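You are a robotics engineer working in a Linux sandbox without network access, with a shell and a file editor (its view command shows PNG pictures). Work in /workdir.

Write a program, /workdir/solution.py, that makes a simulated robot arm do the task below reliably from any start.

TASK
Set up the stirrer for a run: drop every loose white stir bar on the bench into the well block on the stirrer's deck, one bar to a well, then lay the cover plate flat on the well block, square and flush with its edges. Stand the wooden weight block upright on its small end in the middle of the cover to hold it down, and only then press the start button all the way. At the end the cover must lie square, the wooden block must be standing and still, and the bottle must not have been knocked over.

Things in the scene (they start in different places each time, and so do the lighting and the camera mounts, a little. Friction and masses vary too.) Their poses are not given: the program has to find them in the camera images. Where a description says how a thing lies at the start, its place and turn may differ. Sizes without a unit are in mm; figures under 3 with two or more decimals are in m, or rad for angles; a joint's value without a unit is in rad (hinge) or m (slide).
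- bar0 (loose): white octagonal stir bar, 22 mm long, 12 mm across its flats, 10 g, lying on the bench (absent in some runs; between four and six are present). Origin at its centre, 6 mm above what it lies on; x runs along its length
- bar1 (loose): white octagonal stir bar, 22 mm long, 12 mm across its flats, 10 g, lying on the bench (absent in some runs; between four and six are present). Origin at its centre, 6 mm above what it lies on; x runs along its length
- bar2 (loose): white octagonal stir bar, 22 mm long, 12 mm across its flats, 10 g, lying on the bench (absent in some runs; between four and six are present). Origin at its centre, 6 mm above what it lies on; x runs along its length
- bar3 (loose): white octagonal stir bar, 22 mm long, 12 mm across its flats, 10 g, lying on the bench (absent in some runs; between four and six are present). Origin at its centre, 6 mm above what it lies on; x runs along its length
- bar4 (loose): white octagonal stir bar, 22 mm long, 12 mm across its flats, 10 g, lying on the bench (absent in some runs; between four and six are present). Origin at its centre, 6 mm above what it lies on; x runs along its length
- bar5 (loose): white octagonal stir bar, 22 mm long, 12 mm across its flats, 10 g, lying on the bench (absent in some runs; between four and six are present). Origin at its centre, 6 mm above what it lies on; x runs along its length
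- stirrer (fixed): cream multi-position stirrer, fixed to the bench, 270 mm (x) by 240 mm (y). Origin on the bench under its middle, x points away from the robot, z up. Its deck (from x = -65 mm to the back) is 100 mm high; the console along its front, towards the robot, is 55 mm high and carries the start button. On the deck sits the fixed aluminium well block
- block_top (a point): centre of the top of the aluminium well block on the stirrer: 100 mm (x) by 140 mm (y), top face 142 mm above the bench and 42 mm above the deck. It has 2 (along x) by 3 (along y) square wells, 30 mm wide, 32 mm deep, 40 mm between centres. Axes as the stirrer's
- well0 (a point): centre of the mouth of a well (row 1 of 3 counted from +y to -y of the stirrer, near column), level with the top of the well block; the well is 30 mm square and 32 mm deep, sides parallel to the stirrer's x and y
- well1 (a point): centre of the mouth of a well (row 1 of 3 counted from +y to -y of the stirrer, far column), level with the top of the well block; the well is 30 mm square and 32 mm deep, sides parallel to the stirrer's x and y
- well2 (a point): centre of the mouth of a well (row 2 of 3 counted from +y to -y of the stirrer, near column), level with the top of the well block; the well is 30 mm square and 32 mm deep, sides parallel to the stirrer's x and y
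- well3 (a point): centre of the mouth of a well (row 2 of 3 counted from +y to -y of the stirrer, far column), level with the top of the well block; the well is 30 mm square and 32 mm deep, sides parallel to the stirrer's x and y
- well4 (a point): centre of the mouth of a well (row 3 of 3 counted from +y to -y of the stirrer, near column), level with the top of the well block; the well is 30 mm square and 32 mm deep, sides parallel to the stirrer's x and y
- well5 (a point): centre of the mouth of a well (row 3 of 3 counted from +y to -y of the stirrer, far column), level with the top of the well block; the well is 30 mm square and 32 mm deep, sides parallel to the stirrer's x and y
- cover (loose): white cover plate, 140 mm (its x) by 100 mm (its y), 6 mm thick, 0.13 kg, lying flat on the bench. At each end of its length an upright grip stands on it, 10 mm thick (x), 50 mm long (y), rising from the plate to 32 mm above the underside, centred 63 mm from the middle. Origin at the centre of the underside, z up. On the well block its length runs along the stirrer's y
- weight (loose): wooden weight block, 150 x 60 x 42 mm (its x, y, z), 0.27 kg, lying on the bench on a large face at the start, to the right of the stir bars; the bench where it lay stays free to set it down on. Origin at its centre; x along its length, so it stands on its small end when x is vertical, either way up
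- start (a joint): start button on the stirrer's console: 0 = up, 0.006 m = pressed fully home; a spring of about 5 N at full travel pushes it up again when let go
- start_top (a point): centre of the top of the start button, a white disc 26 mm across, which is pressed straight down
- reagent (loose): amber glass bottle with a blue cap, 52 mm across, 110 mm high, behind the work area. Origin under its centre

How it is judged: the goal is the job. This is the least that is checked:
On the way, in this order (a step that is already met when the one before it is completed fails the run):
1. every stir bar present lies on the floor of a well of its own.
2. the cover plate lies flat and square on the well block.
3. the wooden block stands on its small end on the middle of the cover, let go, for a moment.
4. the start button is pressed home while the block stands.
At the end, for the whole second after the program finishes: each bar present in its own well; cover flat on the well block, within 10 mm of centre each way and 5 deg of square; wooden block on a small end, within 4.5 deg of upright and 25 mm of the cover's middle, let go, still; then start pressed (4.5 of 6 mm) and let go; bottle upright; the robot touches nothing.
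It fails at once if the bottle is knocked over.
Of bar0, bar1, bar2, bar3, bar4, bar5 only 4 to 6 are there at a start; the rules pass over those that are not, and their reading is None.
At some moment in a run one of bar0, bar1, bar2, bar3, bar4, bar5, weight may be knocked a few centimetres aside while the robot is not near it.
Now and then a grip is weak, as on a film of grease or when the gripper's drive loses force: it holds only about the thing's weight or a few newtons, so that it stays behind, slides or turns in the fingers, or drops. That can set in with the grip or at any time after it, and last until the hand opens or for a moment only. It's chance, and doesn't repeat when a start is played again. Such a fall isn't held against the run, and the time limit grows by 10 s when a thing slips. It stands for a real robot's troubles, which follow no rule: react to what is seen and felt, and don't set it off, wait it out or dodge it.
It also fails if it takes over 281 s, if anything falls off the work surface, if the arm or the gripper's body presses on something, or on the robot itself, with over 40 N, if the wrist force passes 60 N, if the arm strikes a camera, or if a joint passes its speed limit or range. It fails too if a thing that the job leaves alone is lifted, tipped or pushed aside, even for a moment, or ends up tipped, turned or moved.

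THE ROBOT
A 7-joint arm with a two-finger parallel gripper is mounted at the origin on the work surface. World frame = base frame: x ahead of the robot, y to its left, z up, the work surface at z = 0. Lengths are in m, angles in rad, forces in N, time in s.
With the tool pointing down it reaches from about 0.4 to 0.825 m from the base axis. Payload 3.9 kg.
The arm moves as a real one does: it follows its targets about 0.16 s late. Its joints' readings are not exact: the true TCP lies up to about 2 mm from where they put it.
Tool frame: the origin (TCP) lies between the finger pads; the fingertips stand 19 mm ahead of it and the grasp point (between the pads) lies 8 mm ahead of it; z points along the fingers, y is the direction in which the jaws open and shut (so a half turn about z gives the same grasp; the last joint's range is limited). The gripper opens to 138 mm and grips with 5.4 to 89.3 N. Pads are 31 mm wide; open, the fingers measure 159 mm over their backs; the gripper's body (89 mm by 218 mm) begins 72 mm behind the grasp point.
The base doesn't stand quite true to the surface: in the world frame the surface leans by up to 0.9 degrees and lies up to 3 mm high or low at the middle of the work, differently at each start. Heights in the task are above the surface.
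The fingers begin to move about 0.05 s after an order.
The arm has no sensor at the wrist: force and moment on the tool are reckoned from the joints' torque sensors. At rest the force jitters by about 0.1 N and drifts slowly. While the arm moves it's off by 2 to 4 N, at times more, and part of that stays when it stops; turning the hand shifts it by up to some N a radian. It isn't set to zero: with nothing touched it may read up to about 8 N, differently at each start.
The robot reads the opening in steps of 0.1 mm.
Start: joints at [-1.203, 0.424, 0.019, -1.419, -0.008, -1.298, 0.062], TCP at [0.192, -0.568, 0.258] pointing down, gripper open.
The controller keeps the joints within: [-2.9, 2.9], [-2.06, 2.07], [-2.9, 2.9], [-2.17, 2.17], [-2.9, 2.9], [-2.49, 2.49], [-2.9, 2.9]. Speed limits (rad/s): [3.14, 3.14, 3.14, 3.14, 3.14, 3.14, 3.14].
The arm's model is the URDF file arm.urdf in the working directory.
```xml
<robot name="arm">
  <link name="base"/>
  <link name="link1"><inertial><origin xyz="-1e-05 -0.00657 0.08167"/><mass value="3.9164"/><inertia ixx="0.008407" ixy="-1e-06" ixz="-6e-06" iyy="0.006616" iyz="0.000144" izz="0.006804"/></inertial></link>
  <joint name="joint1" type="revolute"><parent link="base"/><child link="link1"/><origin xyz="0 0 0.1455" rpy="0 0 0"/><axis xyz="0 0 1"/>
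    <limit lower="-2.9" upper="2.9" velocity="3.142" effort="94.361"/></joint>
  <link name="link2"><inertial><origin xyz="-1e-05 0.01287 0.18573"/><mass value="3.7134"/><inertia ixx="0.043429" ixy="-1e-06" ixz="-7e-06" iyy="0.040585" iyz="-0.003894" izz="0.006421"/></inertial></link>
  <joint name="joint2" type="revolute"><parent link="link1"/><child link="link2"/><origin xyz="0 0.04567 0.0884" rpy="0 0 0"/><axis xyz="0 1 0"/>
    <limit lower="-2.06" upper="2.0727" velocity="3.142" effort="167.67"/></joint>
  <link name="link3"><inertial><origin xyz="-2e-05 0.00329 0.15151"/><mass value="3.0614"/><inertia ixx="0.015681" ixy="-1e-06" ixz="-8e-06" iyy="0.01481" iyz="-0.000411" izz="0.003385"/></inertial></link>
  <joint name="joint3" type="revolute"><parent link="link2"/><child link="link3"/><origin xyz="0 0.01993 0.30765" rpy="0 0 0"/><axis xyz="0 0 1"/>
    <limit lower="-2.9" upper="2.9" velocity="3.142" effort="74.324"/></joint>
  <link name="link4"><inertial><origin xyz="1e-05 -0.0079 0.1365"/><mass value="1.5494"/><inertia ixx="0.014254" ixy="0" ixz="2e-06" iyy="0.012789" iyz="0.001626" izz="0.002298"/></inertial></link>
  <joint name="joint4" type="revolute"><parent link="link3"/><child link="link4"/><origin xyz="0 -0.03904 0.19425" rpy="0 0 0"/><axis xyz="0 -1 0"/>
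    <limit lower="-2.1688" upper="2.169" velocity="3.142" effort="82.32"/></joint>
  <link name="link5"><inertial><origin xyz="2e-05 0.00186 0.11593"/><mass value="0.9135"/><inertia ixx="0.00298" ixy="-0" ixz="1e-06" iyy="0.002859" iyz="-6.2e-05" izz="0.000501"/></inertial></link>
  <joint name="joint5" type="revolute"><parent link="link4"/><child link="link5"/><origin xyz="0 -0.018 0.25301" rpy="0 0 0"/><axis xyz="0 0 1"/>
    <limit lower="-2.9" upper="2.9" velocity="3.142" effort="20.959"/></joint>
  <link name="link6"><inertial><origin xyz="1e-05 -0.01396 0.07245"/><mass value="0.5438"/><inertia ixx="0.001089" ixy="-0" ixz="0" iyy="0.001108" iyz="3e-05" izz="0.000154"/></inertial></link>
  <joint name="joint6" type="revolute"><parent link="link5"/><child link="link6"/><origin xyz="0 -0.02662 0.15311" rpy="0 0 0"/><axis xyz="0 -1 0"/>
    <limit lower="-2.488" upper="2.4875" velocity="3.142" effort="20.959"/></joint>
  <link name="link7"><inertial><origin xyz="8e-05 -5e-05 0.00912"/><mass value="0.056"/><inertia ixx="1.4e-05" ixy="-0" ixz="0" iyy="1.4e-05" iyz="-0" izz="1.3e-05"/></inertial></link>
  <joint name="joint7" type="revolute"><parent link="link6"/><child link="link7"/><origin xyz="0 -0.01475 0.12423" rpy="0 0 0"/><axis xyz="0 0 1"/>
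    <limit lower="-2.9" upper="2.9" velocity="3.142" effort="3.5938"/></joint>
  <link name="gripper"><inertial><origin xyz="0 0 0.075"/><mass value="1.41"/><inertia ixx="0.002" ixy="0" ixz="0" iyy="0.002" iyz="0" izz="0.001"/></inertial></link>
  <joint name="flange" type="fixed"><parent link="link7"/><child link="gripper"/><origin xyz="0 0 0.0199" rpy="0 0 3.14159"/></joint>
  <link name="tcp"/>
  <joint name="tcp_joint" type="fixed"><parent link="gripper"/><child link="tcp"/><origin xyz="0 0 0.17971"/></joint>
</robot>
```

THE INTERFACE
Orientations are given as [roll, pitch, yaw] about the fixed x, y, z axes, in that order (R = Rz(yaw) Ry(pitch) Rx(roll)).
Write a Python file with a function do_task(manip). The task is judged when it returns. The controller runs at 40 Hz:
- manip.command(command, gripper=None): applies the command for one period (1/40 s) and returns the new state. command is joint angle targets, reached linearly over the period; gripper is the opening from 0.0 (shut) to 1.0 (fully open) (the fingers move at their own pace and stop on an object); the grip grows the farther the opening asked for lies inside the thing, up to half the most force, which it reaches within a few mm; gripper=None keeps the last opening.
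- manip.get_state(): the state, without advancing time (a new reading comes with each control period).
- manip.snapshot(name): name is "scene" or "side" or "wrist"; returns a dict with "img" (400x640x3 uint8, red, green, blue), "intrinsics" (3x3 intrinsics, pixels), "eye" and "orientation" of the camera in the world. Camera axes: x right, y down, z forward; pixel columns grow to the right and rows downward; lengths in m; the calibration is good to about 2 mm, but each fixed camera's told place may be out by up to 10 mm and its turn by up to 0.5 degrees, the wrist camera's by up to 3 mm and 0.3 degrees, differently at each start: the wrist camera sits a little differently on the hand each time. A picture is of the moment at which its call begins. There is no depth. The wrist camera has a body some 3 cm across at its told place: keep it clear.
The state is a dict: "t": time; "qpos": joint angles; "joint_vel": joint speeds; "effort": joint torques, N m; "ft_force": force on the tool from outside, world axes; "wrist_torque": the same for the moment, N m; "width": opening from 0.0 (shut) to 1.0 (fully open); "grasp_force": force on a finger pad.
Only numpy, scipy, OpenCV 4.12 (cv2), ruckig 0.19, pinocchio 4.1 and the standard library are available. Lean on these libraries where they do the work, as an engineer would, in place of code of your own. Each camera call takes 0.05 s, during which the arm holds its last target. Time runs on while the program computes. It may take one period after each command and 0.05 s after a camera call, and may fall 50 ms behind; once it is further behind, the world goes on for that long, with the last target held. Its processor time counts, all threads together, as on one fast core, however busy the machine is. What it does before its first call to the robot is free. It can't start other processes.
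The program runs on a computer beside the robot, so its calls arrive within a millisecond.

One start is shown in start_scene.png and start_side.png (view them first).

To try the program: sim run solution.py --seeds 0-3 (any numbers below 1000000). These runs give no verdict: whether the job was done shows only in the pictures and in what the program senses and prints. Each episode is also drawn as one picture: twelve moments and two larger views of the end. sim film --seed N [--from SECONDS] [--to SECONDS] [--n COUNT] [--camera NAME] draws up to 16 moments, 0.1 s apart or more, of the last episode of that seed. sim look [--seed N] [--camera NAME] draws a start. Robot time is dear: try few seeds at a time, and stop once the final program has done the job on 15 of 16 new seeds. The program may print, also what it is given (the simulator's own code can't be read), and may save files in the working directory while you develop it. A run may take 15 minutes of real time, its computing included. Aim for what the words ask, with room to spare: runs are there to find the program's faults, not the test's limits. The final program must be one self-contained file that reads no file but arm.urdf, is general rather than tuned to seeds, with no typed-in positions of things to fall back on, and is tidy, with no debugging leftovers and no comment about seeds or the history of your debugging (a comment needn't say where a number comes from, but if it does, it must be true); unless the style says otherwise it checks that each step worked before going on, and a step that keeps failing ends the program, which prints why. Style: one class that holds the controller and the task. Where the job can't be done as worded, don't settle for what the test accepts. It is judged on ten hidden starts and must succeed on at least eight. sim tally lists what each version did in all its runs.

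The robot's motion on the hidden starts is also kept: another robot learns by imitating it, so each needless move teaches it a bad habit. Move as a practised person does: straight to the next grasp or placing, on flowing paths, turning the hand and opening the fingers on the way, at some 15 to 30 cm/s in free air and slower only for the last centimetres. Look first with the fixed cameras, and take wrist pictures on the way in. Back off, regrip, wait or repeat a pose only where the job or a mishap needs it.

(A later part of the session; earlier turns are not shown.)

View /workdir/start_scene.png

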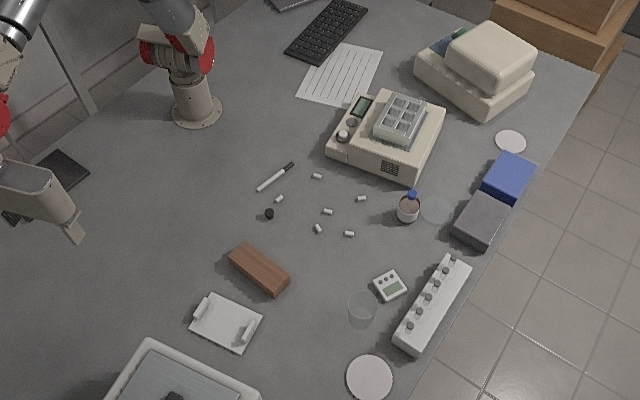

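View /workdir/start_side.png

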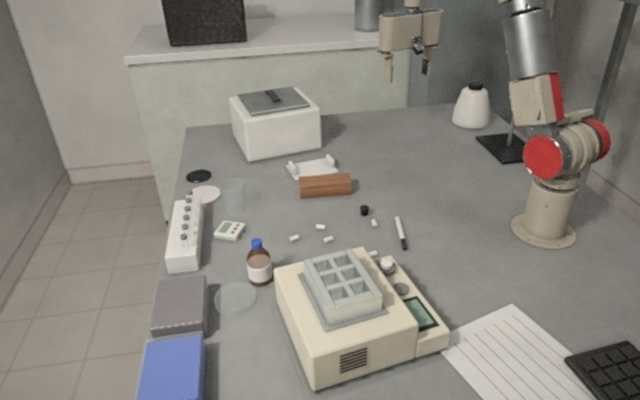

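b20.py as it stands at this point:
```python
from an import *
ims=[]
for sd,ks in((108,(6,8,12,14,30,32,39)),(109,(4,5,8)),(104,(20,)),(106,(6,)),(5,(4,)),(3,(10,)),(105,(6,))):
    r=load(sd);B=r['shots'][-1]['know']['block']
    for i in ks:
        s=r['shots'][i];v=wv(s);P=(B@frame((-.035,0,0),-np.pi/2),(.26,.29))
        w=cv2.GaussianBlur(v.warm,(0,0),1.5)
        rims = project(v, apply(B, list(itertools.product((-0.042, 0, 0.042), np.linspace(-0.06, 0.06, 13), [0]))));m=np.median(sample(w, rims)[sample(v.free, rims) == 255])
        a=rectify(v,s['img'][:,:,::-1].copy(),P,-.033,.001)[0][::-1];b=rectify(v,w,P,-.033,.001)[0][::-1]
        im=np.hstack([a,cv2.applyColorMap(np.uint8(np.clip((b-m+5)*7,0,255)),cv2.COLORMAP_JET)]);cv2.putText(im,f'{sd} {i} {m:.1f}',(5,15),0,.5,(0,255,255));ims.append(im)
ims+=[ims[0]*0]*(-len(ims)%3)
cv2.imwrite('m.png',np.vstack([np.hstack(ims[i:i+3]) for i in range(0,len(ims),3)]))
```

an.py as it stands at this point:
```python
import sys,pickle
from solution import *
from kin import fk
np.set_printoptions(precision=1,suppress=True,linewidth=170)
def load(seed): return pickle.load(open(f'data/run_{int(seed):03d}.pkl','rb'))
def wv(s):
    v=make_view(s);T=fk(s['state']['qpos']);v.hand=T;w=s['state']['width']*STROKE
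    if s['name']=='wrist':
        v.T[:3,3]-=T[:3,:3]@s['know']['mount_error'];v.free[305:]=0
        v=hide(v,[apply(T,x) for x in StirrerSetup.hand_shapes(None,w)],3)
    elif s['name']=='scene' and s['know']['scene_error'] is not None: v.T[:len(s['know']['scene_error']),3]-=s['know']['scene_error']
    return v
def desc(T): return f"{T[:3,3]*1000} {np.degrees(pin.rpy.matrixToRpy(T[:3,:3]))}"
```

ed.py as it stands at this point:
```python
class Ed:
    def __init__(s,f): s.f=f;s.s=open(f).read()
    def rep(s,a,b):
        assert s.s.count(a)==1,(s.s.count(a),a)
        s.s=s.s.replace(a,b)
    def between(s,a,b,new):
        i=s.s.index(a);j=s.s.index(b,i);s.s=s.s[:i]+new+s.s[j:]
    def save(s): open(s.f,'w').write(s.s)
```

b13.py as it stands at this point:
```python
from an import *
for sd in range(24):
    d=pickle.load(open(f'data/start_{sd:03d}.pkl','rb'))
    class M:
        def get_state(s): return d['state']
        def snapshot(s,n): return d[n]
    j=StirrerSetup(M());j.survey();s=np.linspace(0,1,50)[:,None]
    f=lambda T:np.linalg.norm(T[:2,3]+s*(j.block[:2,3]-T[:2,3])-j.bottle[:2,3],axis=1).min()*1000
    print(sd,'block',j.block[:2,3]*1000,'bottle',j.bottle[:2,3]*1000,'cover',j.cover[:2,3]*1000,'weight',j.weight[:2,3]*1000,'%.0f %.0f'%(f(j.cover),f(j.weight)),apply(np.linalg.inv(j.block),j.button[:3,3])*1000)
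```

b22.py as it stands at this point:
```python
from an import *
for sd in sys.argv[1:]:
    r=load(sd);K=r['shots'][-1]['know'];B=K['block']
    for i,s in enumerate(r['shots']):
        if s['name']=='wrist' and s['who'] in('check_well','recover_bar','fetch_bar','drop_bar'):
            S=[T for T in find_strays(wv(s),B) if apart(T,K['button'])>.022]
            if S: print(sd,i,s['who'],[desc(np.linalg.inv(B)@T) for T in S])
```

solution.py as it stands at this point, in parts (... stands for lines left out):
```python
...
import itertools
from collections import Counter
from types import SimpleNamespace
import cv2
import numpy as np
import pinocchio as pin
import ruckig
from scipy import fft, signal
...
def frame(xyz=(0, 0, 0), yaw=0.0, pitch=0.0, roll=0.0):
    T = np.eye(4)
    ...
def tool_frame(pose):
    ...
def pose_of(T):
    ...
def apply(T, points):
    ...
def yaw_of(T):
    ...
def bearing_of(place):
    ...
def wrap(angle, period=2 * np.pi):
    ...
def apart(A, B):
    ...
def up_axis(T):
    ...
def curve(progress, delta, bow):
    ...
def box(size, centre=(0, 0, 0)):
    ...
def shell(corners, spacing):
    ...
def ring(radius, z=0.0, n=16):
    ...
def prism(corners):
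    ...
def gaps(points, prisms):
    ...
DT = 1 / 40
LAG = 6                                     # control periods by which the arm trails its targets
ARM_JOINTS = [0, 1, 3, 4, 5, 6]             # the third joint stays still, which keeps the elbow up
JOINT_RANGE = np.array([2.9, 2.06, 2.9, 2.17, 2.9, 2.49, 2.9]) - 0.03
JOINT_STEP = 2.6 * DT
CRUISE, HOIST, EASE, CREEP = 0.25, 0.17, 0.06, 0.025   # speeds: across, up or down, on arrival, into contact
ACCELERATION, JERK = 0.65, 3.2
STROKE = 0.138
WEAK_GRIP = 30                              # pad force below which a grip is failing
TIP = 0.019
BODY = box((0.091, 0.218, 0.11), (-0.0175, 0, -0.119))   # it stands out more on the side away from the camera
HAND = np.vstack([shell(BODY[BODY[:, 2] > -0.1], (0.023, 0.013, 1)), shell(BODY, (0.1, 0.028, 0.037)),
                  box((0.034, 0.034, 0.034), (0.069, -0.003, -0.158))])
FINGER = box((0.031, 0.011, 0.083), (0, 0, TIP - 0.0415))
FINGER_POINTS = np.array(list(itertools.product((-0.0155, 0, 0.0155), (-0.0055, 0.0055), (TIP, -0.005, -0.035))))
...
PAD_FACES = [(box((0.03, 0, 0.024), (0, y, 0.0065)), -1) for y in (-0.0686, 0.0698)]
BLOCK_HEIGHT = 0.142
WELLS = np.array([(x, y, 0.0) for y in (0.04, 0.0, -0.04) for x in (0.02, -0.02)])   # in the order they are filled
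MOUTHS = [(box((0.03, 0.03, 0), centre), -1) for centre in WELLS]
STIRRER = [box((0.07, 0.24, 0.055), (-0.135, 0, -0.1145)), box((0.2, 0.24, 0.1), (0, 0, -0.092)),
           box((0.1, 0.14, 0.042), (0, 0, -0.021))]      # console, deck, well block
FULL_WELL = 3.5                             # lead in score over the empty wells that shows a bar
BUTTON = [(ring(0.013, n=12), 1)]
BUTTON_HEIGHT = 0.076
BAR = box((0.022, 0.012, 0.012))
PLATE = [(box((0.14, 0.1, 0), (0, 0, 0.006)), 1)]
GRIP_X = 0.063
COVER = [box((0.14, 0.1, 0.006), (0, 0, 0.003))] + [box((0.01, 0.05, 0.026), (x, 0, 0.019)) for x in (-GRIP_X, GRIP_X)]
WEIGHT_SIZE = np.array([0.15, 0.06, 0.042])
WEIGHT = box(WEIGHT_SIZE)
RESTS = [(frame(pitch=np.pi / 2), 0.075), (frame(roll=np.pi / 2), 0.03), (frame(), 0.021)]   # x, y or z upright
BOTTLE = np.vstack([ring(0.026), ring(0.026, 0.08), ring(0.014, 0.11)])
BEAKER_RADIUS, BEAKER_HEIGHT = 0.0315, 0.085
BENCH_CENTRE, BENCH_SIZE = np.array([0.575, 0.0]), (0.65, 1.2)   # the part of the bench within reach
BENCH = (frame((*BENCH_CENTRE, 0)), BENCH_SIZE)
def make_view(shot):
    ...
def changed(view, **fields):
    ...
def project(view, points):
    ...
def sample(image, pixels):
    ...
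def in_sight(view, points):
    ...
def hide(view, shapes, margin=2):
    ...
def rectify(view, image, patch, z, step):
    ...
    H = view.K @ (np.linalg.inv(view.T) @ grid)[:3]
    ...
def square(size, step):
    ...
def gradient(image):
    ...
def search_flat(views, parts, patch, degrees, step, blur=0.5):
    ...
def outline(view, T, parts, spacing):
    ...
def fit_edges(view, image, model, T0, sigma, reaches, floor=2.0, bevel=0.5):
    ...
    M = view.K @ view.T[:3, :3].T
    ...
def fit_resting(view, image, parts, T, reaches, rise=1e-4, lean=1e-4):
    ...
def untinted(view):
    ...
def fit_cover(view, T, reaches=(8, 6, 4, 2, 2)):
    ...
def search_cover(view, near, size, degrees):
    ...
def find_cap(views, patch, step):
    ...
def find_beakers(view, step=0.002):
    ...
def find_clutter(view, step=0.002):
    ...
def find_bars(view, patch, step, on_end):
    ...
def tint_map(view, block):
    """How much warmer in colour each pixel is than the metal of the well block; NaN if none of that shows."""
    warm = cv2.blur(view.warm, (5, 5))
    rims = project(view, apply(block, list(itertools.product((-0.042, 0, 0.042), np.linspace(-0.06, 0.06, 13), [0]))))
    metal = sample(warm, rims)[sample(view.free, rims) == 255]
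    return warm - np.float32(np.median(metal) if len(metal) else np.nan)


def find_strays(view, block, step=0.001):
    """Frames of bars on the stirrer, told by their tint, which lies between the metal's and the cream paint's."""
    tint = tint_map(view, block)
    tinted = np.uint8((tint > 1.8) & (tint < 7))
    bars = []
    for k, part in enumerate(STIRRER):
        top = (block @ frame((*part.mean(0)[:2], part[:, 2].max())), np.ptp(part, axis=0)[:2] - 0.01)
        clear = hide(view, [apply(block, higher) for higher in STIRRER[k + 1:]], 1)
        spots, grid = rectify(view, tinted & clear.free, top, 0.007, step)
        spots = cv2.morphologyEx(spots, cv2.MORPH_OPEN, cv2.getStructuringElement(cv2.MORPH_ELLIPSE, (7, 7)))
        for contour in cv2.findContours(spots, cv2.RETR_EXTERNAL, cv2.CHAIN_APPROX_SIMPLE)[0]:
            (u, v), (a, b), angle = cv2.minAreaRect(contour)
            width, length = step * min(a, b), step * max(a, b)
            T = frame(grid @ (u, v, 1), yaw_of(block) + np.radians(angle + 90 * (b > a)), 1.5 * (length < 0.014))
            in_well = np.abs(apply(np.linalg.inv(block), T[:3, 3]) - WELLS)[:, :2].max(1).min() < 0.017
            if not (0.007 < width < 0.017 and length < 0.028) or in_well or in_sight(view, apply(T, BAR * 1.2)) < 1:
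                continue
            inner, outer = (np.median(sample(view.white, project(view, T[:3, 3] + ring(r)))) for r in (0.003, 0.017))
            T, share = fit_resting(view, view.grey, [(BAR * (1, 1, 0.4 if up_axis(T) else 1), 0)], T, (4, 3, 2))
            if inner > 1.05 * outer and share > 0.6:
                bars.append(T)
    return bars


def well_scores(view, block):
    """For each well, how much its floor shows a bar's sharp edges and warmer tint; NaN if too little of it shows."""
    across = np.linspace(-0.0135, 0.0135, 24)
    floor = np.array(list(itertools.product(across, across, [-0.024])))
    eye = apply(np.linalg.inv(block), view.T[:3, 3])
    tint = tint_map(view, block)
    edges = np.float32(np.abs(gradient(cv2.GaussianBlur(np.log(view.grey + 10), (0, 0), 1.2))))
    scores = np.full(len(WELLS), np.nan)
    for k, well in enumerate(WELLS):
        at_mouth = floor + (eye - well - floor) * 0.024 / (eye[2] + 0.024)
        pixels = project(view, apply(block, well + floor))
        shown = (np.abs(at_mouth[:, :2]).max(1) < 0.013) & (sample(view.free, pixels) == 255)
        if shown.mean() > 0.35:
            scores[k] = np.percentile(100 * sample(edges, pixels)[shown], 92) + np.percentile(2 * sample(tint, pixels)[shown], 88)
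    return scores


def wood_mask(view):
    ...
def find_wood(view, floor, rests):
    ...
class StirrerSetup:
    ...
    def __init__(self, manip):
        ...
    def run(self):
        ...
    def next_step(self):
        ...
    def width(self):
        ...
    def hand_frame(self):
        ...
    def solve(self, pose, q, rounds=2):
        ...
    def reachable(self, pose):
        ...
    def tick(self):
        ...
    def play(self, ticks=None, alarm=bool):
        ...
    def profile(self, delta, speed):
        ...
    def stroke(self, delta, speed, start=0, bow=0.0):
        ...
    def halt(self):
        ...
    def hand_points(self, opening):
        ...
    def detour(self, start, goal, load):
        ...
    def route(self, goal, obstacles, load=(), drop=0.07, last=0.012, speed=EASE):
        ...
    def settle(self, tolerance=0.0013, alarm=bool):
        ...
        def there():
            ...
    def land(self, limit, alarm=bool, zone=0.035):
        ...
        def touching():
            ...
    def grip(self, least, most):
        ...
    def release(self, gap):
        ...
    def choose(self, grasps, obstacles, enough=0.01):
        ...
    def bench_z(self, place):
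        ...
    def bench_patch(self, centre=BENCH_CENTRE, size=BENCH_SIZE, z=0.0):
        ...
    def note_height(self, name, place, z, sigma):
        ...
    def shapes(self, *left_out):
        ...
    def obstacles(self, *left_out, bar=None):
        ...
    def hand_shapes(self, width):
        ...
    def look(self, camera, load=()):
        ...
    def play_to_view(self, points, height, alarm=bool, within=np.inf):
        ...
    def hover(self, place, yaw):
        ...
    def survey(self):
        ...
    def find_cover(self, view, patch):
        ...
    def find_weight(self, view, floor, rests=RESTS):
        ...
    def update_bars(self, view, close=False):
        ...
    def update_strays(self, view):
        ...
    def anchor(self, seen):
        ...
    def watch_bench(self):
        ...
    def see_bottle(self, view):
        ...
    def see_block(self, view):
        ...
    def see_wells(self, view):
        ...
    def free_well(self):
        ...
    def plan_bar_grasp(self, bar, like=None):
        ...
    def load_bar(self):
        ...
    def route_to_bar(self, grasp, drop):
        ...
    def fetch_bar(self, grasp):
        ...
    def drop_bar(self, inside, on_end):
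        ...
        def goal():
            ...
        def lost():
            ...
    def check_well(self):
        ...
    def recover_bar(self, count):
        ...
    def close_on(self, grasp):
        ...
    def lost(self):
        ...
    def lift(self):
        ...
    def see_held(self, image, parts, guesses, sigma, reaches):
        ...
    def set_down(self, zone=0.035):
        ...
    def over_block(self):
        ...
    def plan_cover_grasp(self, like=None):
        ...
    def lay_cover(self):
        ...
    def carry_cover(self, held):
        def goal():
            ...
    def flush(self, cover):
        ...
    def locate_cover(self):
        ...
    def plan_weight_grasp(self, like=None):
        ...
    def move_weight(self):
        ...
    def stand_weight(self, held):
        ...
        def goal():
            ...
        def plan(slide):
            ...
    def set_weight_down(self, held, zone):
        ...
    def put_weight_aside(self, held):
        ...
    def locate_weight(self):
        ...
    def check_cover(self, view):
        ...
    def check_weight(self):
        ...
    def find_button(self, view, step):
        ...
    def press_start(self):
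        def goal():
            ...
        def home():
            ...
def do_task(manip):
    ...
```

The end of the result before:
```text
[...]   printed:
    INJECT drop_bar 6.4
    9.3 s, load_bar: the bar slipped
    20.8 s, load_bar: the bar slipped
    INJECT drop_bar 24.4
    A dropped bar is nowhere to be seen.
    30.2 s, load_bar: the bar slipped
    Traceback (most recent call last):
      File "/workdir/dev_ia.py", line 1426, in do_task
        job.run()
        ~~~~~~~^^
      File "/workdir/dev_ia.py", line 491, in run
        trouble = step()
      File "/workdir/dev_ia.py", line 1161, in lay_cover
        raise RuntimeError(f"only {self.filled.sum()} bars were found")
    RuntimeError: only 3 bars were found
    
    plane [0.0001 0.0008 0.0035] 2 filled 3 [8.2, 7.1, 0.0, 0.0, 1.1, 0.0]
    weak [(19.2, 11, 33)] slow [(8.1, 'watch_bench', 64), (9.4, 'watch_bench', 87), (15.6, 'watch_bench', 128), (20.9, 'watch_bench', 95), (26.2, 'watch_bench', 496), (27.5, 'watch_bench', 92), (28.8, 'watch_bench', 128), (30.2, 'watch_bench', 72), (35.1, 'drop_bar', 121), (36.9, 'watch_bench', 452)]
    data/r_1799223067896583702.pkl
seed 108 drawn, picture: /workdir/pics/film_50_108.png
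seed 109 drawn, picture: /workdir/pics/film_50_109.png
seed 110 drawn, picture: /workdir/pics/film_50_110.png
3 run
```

```bash
cd /workdir && export OPENBLAS_NUM_THREADS=1; python show.py 108 36 46 && cp m.png m1.png && python show.py 109 5 33 && cp m.png m2.png && python show.py 110 5 33; python - <<'E'
import cv2,numpy as np
cv2.imwrite('m.png',np.vstack([cv2.imread(f) for f in('m1.png','m2.png','m.png')]))
E
```

View /workdir/m.png

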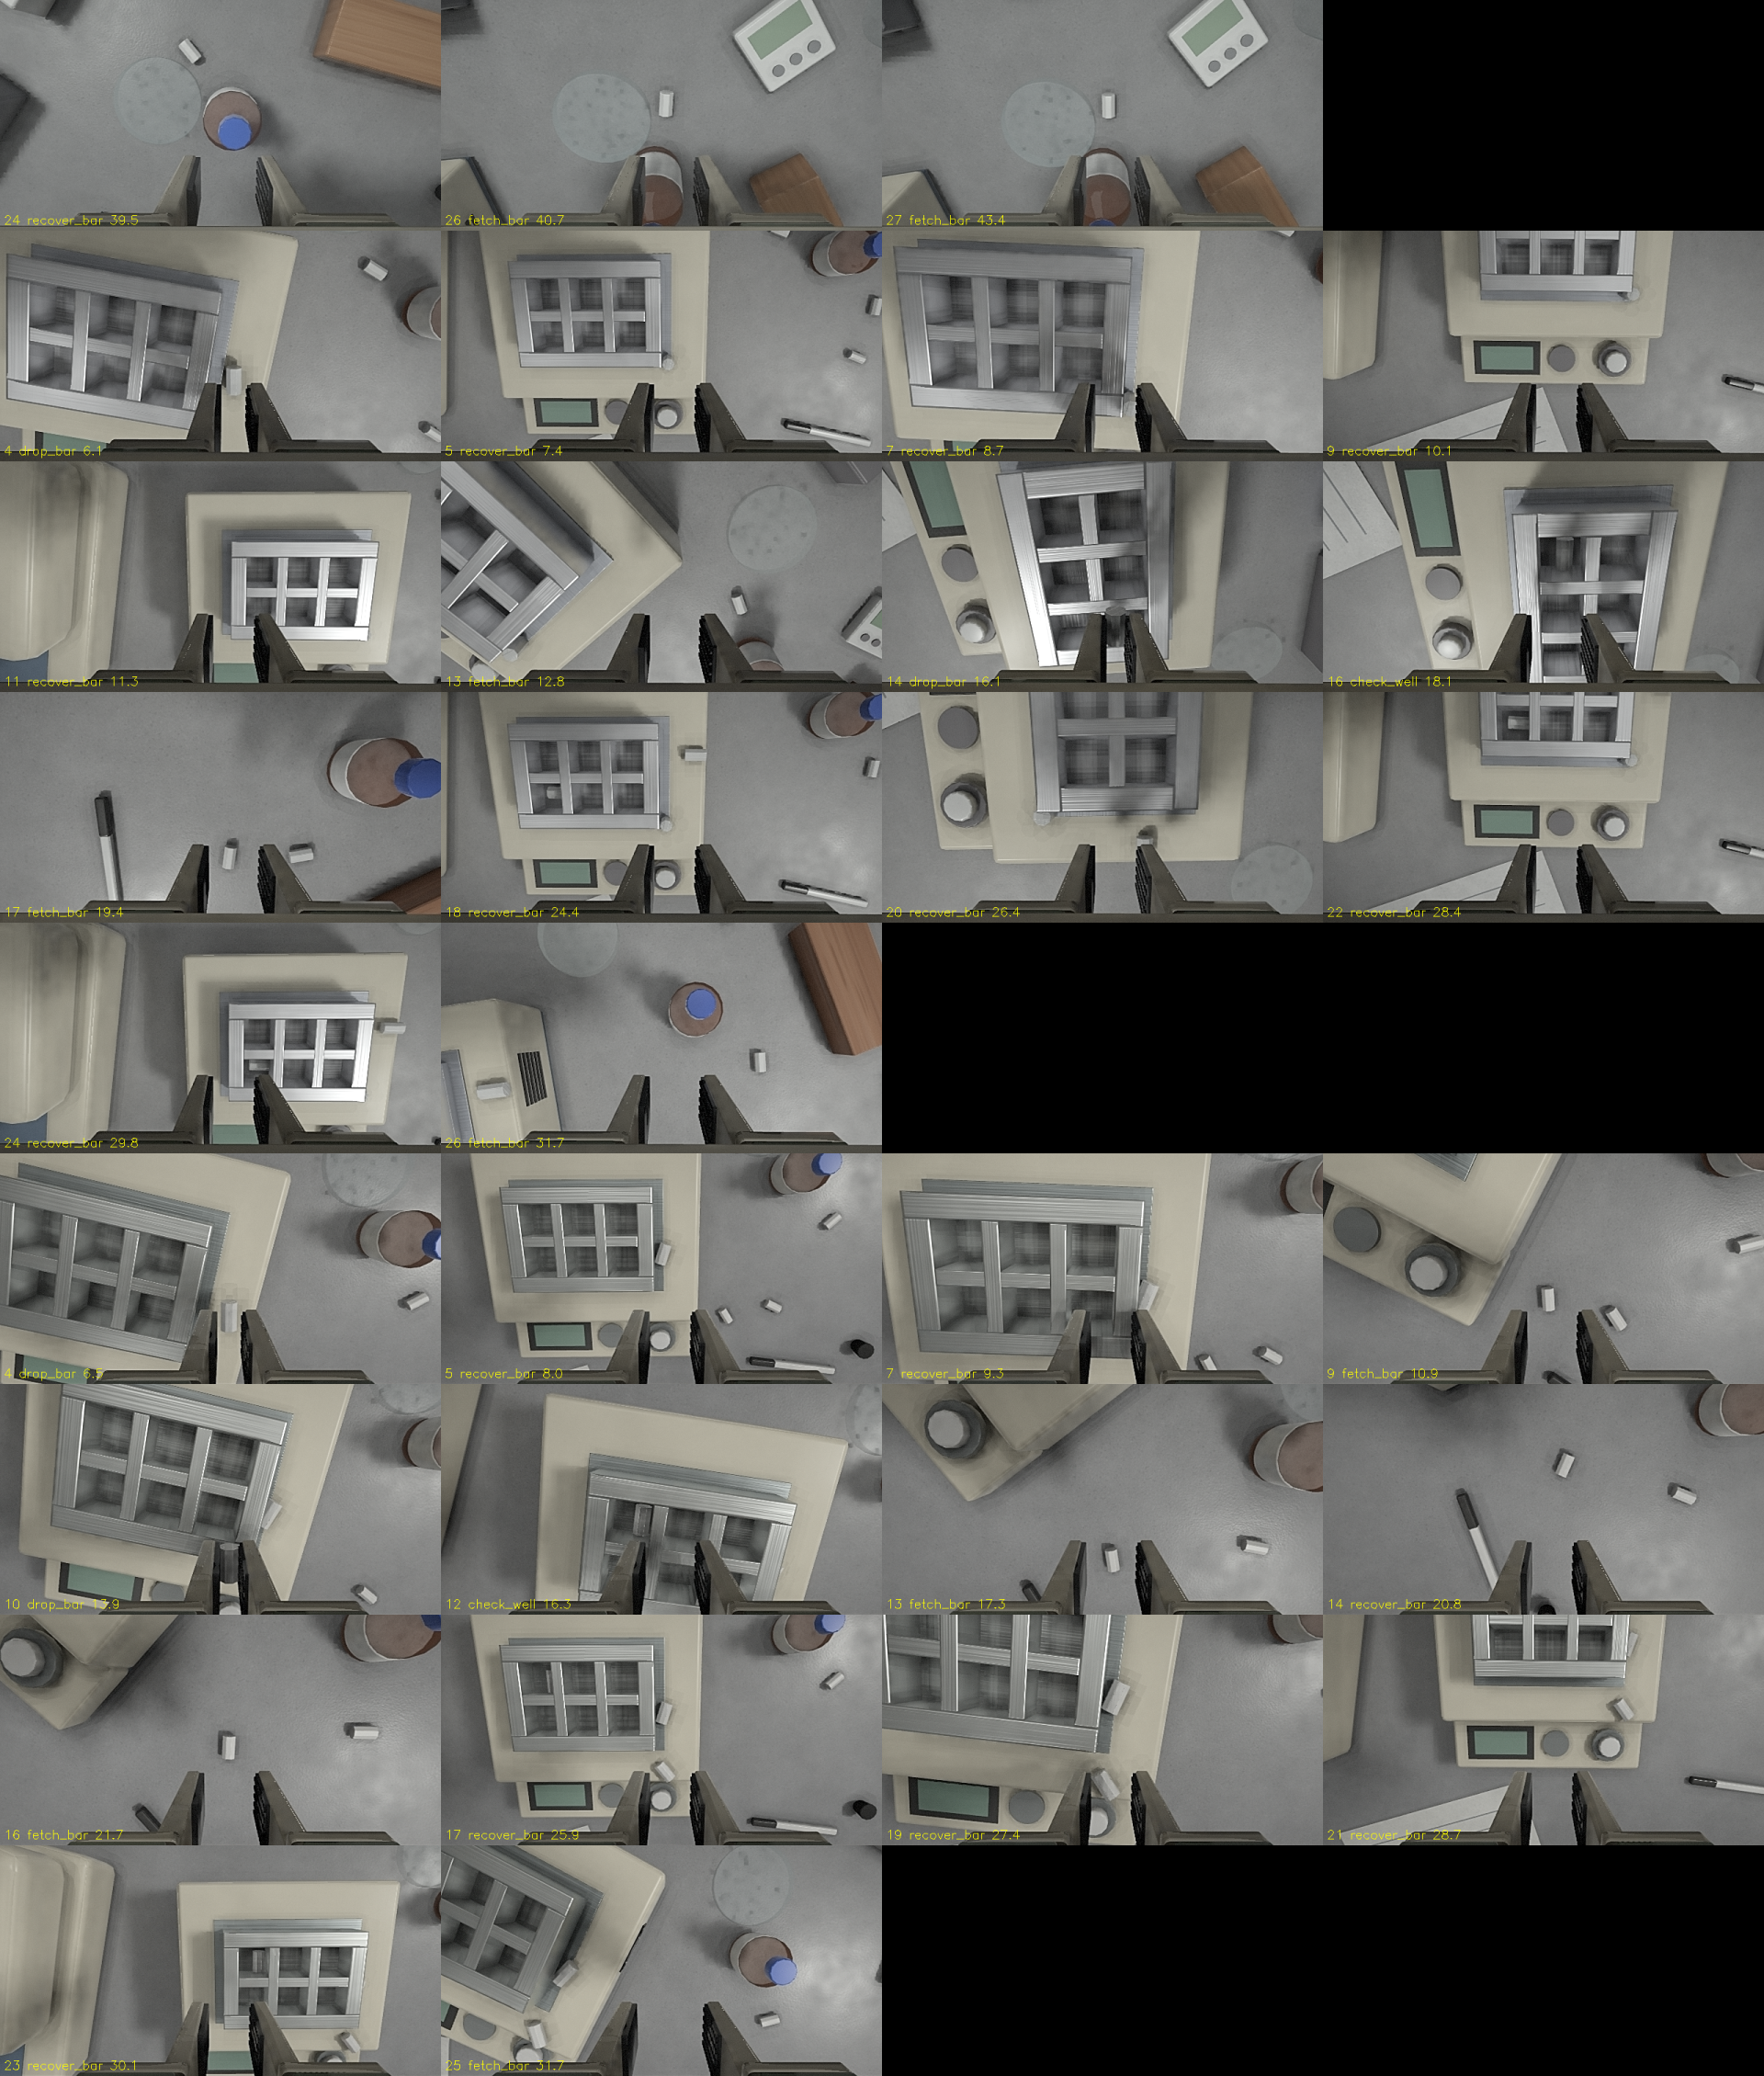

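```bash
cd /workdir && export OPENBLAS_NUM_THREADS=1; sed -i 's/^for sd,ks in.*/for sd,ks in((109,(5,7,9,18,20,24)),(110,(5,7,17,19,21,23))):/; s/(.26,.29))/(.26,.29))/; s/-.033,.001)/-.033,.0008)/g' b20.py; python b20.py; cp m.png m1.png
cat > b23.py <<'E'
from an import *
def rings(view,radius,height,step=.002):
    image, grid = rectify(view, view.grey, BENCH, height, step)
    g = gradient(cv2.GaussianBlur(image, (0, 0), 1.0))
    free=rectify(view, view.free, BENCH, height, step)[0] == 255
    d = g / (np.abs(g) + .7) * free
    d[cv2.dilate(np.abs(g), square(0.006, step)) > 6] = 0
    n = int(radius / step) + 4
    v, u = np.mgrid[-n:n + 1, -n:n + 1]
    band = np.exp(-(np.hypot(u, v) - radius / step) ** 2 / 3)
    score = np.float32(signal.fftconvolve(d, band * np.exp(-1j * np.arctan2(v, u)) / band.sum(), "same").real)
    peaks = np.argwhere((score > .1) & (score >= cv2.dilate(score, square(0.08, step))))
    return sorted([(score[v,u],frame(grid @ (u, v, 1) - (0, 0, height))) for v, u in peaks],key=lambda x:-x[0])
ims=[]
for sd in range(24):
    d=pickle.load(open(f'data/start_{sd:03d}.pkl','rb'))
    class M:
        def get_state(s): return d['state']
        def snapshot(s,n): return d[n]
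    j=StirrerSetup(M());j.survey();v=make_view(d['scene']);b=hide(v,j.shapes(),2)
    R=rings(b,.045,.008);T=R[0][1]
    print(sd,[round(float(r[0]),2) for r in R[:3]],[round(float(rings(b,r,.008)[0][0]),2) for r in(.04,.043,.047,.05)],T[:2,3]*1000,'nearest bar %.0f'%(1000*min(apart(T,x) for x in j.bars)))
    im=np.ascontiguousarray(d['scene']['img'][:,:,::-1])
    for p in project(v,apply(T,ring(.052,.008))): cv2.circle(im,(int(p[0]),int(p[1])),0,(0,0,255))
    ims.append(im[130:380,240:540])
cv2.imwrite('m.png',np.vstack([np.hstack(ims[i:i+6]) for i in range(0,24,6)]))
E
python b23.py
```

View /workdir/m1.png

View /workdir/m.png

```text
0 [0.39, 0.38, 0.36] [0.42, 0.44, 0.38, 0.33] [783. 221.] nearest bar 342
1 [0.49, 0.46, 0.43] [0.57, 0.53, 0.46, 0.47] [ 321. -153.] nearest bar 75
2 [0.42, 0.4, 0.39] [0.47, 0.44, 0.4, 0.41] [759. 149.] nearest bar 194
3 [0.31, 0.31, 0.29] [0.53, 0.4, 0.32, 0.32] [ 649. -145.] nearest bar 128
4 [0.58, 0.32, 0.31] [0.39, 0.56, 0.51, 0.37] [753.  55.] nearest bar 193
5 [0.46, 0.41, 0.38] [0.49, 0.52, 0.36, 0.37] [753.  41.] nearest bar 187
6 [0.49, 0.37, 0.37] [0.51, 0.55, 0.41, 0.35] [681. -25.] nearest bar 89
7 [0.54, 0.29, 0.27] [0.37, 0.51, 0.4, 0.28] [743.  75.] nearest bar 148
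8 [0.41, 0.37, 0.32] [0.37, 0.4, 0.37, 0.35] [681.  59.] nearest bar 114
9 [0.39, 0.35, 0.32] [0.44, 0.38, 0.36, 0.34] [771. 217.] nearest bar 307
10 [0.39, 0.34, 0.33] [0.49, 0.43, 0.35, 0.34] [405.   3.] nearest bar 113
11 [0.53, 0.43, 0.36] [0.4, 0.51, 0.43, 0.37] [739.  41.] nearest bar 91
12 [0.57, 0.39, 0.36] [0.38, 0.57, 0.46, 0.36] [773. 117.] nearest bar 299
13 [0.42, 0.41, 0.33] [0.51, 0.47, 0.4, 0.39] [767. 129.] nearest bar 234
14 [0.56, 0.34, 0.29] [0.35, 0.58, 0.38, 0.32] [751.  69.] nearest bar 182
15 [0.65, 0.32, 0.32] [0.37, 0.6, 0.58, 0.41] [775.  87.] nearest bar 129
16 [0.4, 0.38, 0.35] [0.36, 0.37, 0.38, 0.38] [701. -19.] nearest bar 183
17 [0.38, 0.37, 0.37] [0.52, 0.42, 0.4, 0.4] [445.  79.] nearest bar 20
18 [0.51, 0.37, 0.35] [0.42, 0.5, 0.45, 0.35] [787.  89.] nearest bar 182
19 [0.38, 0.38, 0.34] [0.39, 0.36, 0.37, 0.35] [693.  71.] nearest bar 178
20 [0.52, 0.39, 0.36] [0.5, 0.48, 0.44, 0.33] [761.  43.] nearest bar 214
21 [0.47, 0.3, 0.29] [0.47, 0.55, 0.3, 0.27] [753.  63.] nearest bar 208
22 [0.59, 0.29, 0.27] [0.47, 0.63, 0.4, 0.3] [753.  49.] nearest bar 92
23 [0.51, 0.27, 0.27] [0.33, 0.54, 0.34, 0.29] [767. -21.] nearest bar 127
```

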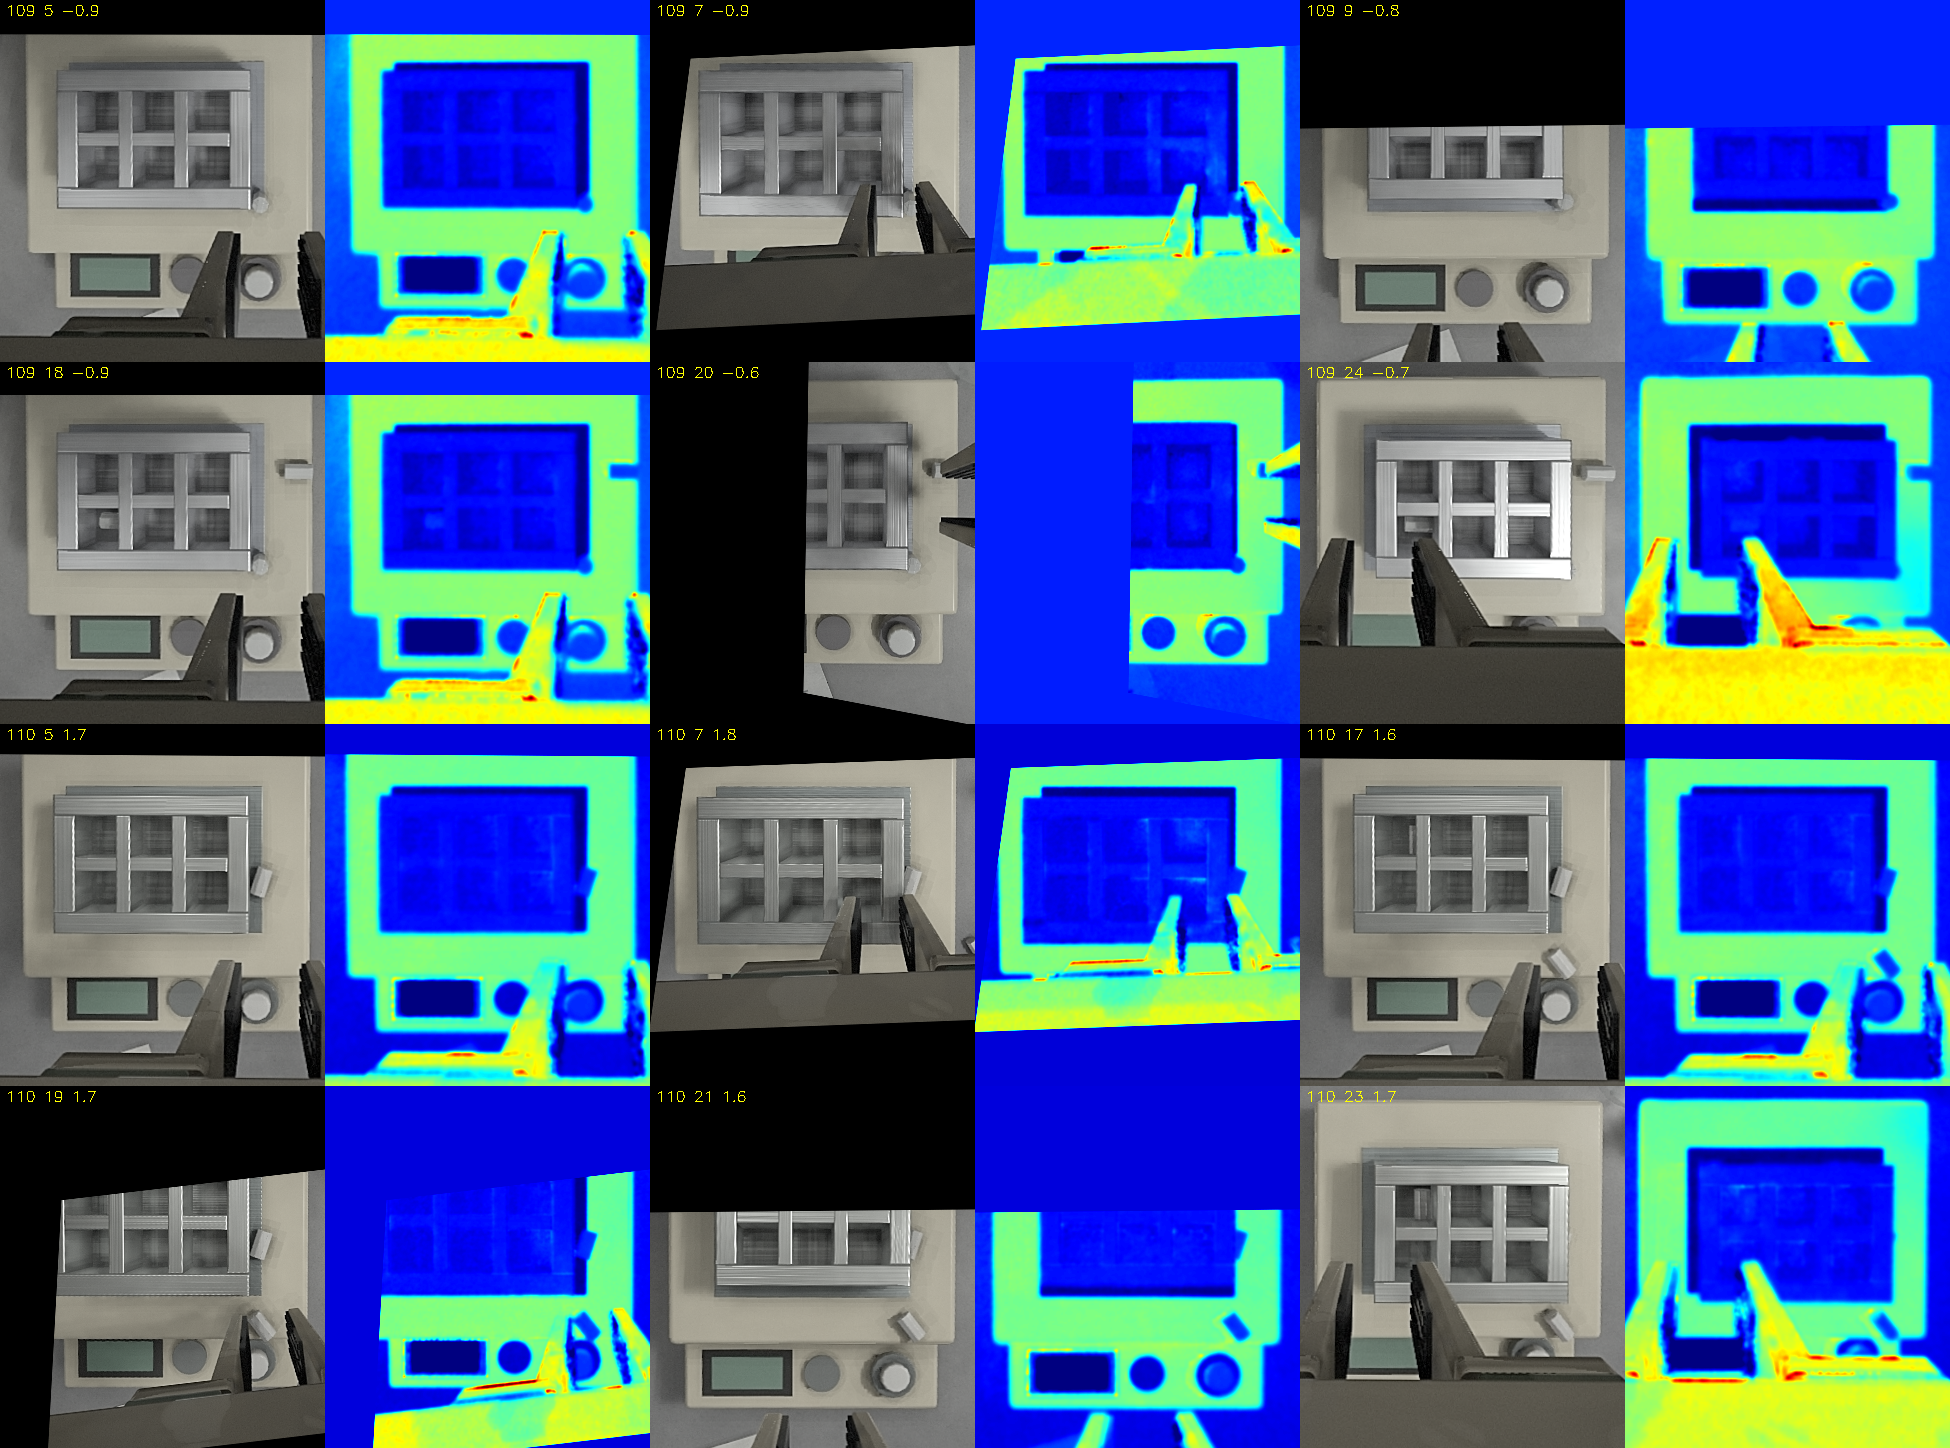

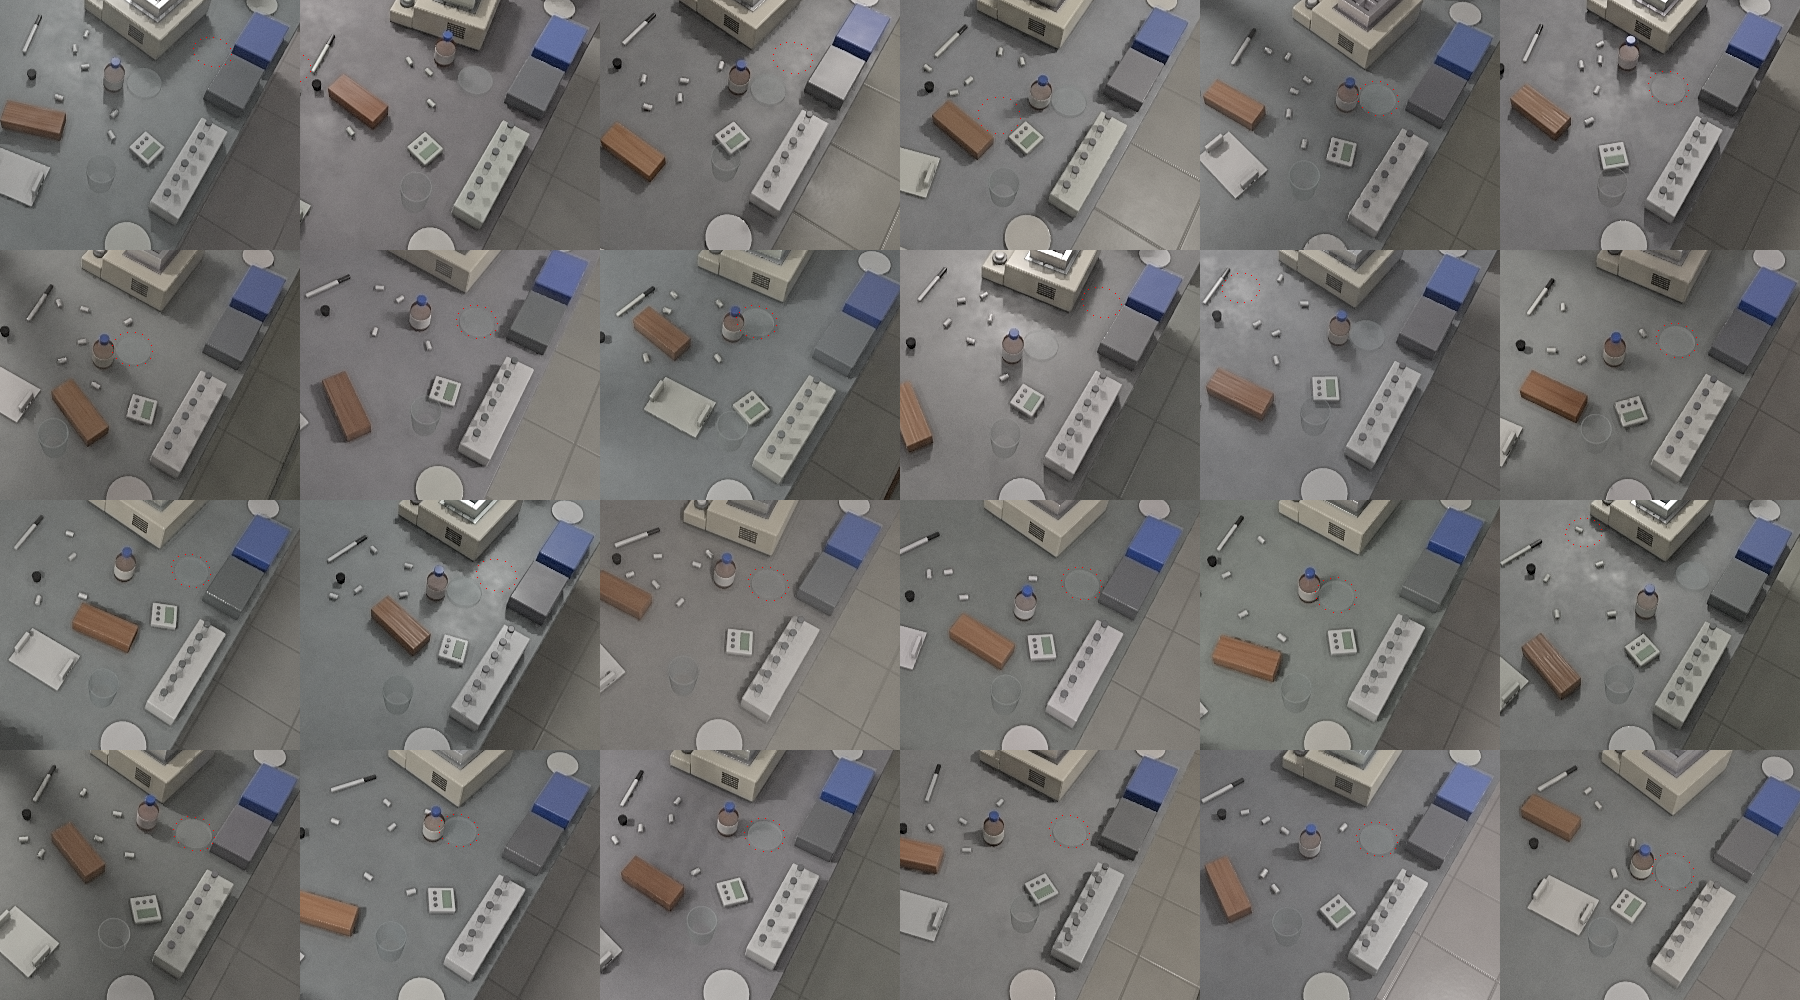

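```bash
cd /workdir && python - <<'E'
from ed import Ed
e=Ed('head.py')
e.between("def find_strays(","def well_scores",'''def find_strays(view, block, step=0.001):
    """Frames of bars on the stirrer: bright spots with a bar's outline, whose tint lies between metal and cream."""
    tint = tint_map(view, block)
    fits = []
    for k, part in enumerate(STIRRER):
        top = (block @ frame((*part.mean(0)[:2], part[:, 2].max())), np.ptp(part, axis=0)[:2] - 0.01)
        clear = hide(view, [apply(block, higher) for higher in STIRRER[k + 1:]], 1)
        image, grid = rectify(view, np.where(clear.free, tint, np.float32(20)), top, 0.007, step)
        for least in (-4, -2, -0.5, 1.5):
            spots = cv2.morphologyEx(np.uint8((image > least) & (image < 7)), cv2.MORPH_OPEN,
                                     cv2.getStructuringElement(cv2.MORPH_ELLIPSE, (7, 7)))
            for contour in cv2.findContours(spots, cv2.RETR_EXTERNAL, cv2.CHAIN_APPROX_SIMPLE)[0]:
                (u, v), (a, b), angle = cv2.minAreaRect(contour)
                width, length = step * min(a, b), step * max(a, b)
                T = frame(grid @ (u, v, 1), yaw_of(block) + np.radians(angle + 90 * (b > a)), 1.5 * (length < 0.015))
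                in_well = np.abs(apply(np.linalg.inv(block), T[:3, 3]) - WELLS)[:, :2].max(1).min() < 0.017
                if not (0.007 < width < 0.018 and length < 0.03) or in_well or in_sight(view, apply(T, BAR * 1.2)) < 1:
                    continue
                inner, outer = (np.median(sample(view.white, project(view, T[:3, 3] + ring(r)))) for r in (0.003, 0.017))
                shape = BAR * (1, 1, 0.4) if up_axis(T) else np.vstack([ring(0.0065, z, 8)[:, ::-1] for z in (-0.007, 0.015)])
                if inner > 1.04 * outer:
                    fits.append(fit_resting(view, untinted(view).white, [(shape, 0)], T, (4, 3, 2)))
    bars = []
    for T, share in sorted(fits, key=lambda fit: -fit[1]):
        if share > 0.6 and all(apart(T, other) > 0.012 for other in bars):
            bars.append(T);print('   ',round(share,2),end='')
    return bars


''')
e.rep("for z in (-0.007, 0.015)","for z in (-0.015, 0.007)")
e.save()
E
cat head.py tail.py > solution.py; export OPENBLAS_NUM_THREADS=1; sed -i "s/,'drop_bar')/)/" b22.py; python b22.py 3 4 5 100 101 102 103 104 105 106 107 108 109 110; echo; sed -i 's/untinted(view).white, \[(shape/view.grey, [(shape/' head.py;  cat head.py tail.py > solution.py; python b22.py 3 4 5 100 101 102 103 104 105 106 107 108 109 110
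```

```text
    0.92100 6 check_well ['[ 24.3 -20.7   7. ] [  -0.     0.  -179.8]']
    0.75103 10 check_well ['[-1.  -1.8  7. ] [ 0.  -0.  88.8]']
    0.92104 13 check_well ['[-39.7   2.6   7. ] [-0.  -0.  90.1]']
    0.69    0.66106 23 check_well ['[ 57.2  20.4 -35. ] [-0.  -0.  89.3]', '[ 54.7  66.3 -35. ] [-0. -0. 94.]']
    0.71107 15 check_well ['[ 0.2 -7.5  7. ] [ 0.  85.9 52.3]']
    0.92108 4 recover_bar ['[-41.2 -84.1 -35. ] [ 0.   0.  80.5]']
    0.92    0.92108 17 recover_bar ['[ -14.7 -100.5  -35. ] [ 0.   0.  85.9]', '[-41.1 -84.1 -35. ] [ 0.   0.  82.2]']
    0.91    0.81108 19 fetch_bar ['[-13.7 -99.5 -35. ] [ 0.   0.  85.8]', '[-40.3 -83.3 -35. ] [ 0.   0.  79.5]']
    0.83109 5 recover_bar ['[-51.9 -77.  -35. ] [ -0.   85.9 148.3]']
    0.82109 9 recover_bar ['[-52.1 -84.4 -35. ] [ -0.   85.9 148.2]']
    0.92    0.83109 18 recover_bar ['[  22.2 -109.3  -35. ] [-0.  -0.  89.6]', '[-51.7 -77.  -35. ] [ -0.   85.9 138.7]']
    0.73109 22 recover_bar ['[-52.3 -84.1 -35. ] [ -0.   85.9 143.9]']
    0.71109 24 recover_bar ['[  20.5 -104.1  -35. ] [-0.  -0.  88.1]']
    0.84109 29 check_well ['[  21.1 -106.5  -35. ] [-0.  -0.  88.9]']
    0.96110 5 recover_bar ['[-17.1 -78.8 -35. ] [ -0.   -0.  161.9]']
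    0.96    0.92110 17 recover_bar ['[-16.9 -78.8 -35. ] [ -0.   -0.  161.9]', '[-83.4 -80.1 -35. ] [ 0.  -0.  38.1]']
    0.95110 19 recover_bar ['[-17.2 -78.9 -35. ] [ -0.   -0.  161.6]']
    0.96110 21 recover_bar ['[-83.9 -80.2 -35. ] [ 0.  -0.  38.9]']
    0.8110 25 fetch_bar ['[-17.5 -78.6 -35. ] [ -0.   -0.  162.2]']

    0.92100 6 check_well ['[ 24.2 -20.7   7. ] [  -0.     0.  -179.9]']
    0.75103 10 check_well ['[-1.  -1.6  7. ] [ 0. -0. 90.]']
    0.87104 13 check_well ['[-39.7   2.5   7. ] [-0.  -0.  90.2]']
    0.75    0.66    0.64106 23 check_well ['[ 57.2  20.6 -35. ] [-0.  -0.  89.4]', '[ 54.6  66.3 -35. ] [-0.  -0.  94.5]', '[ 57.1  38.6 -35. ] [-0.  -0.  91.1]']
    0.88108 4 recover_bar ['[-41.2 -84.1 -35. ] [ 0.   0.  80.3]']
    0.96    0.96108 17 recover_bar ['[ -14.7 -100.5  -35. ] [ 0.   0.  85.7]', '[-41.2 -84.1 -35. ] [ 0.   0.  82.6]']
    0.82    0.81108 19 fetch_bar ['[-13.7 -99.5 -35. ] [ 0.   0.  85.9]', '[-40.3 -83.3 -35. ] [ 0.   0.  79.8]']
    0.72109 5 recover_bar ['[-52.1 -77.4 -35. ] [ -0.   85.9 149.5]']
    0.82109 9 recover_bar ['[-52.1 -84.4 -35. ] [ -0.   85.9 146.3]']
    1.0    0.83109 18 recover_bar ['[  22.2 -109.3  -35. ] [-0.  -0.  89.5]', '[-51.6 -77.3 -35. ] [ -0.   85.9 137.4]']
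    0.86109 22 recover_bar ['[-52.1 -84.5 -35. ] [ -0.   85.9 144.9]']
    0.75109 24 recover_bar ['[  20.5 -104.1  -35. ] [-0.  -0.  88.9]']
    0.81109 29 check_well ['[  21.1 -106.6  -35. ] [-0.  -0.  88.4]']
    0.92110 5 recover_bar ['[-17.1 -78.8 -35. ] [ -0.   -0.  161.9]']
    0.96    0.92110 17 recover_bar ['[-17.  -78.8 -35. ] [ -0.   -0.  161.2]', '[-83.4 -80.  -35. ] [ 0. -0. 38.]']
    0.95110 19 recover_bar ['[-17.2 -78.9 -35. ] [ -0.   -0.  161.5]']
    0.96110 21 recover_bar ['[-83.9 -80.2 -35. ] [ 0.  -0.  38.9]']
    0.87110 25 fetch_bar ['[-17.7 -78.6 -35. ] [ -0.   -0.  163.3]']
```

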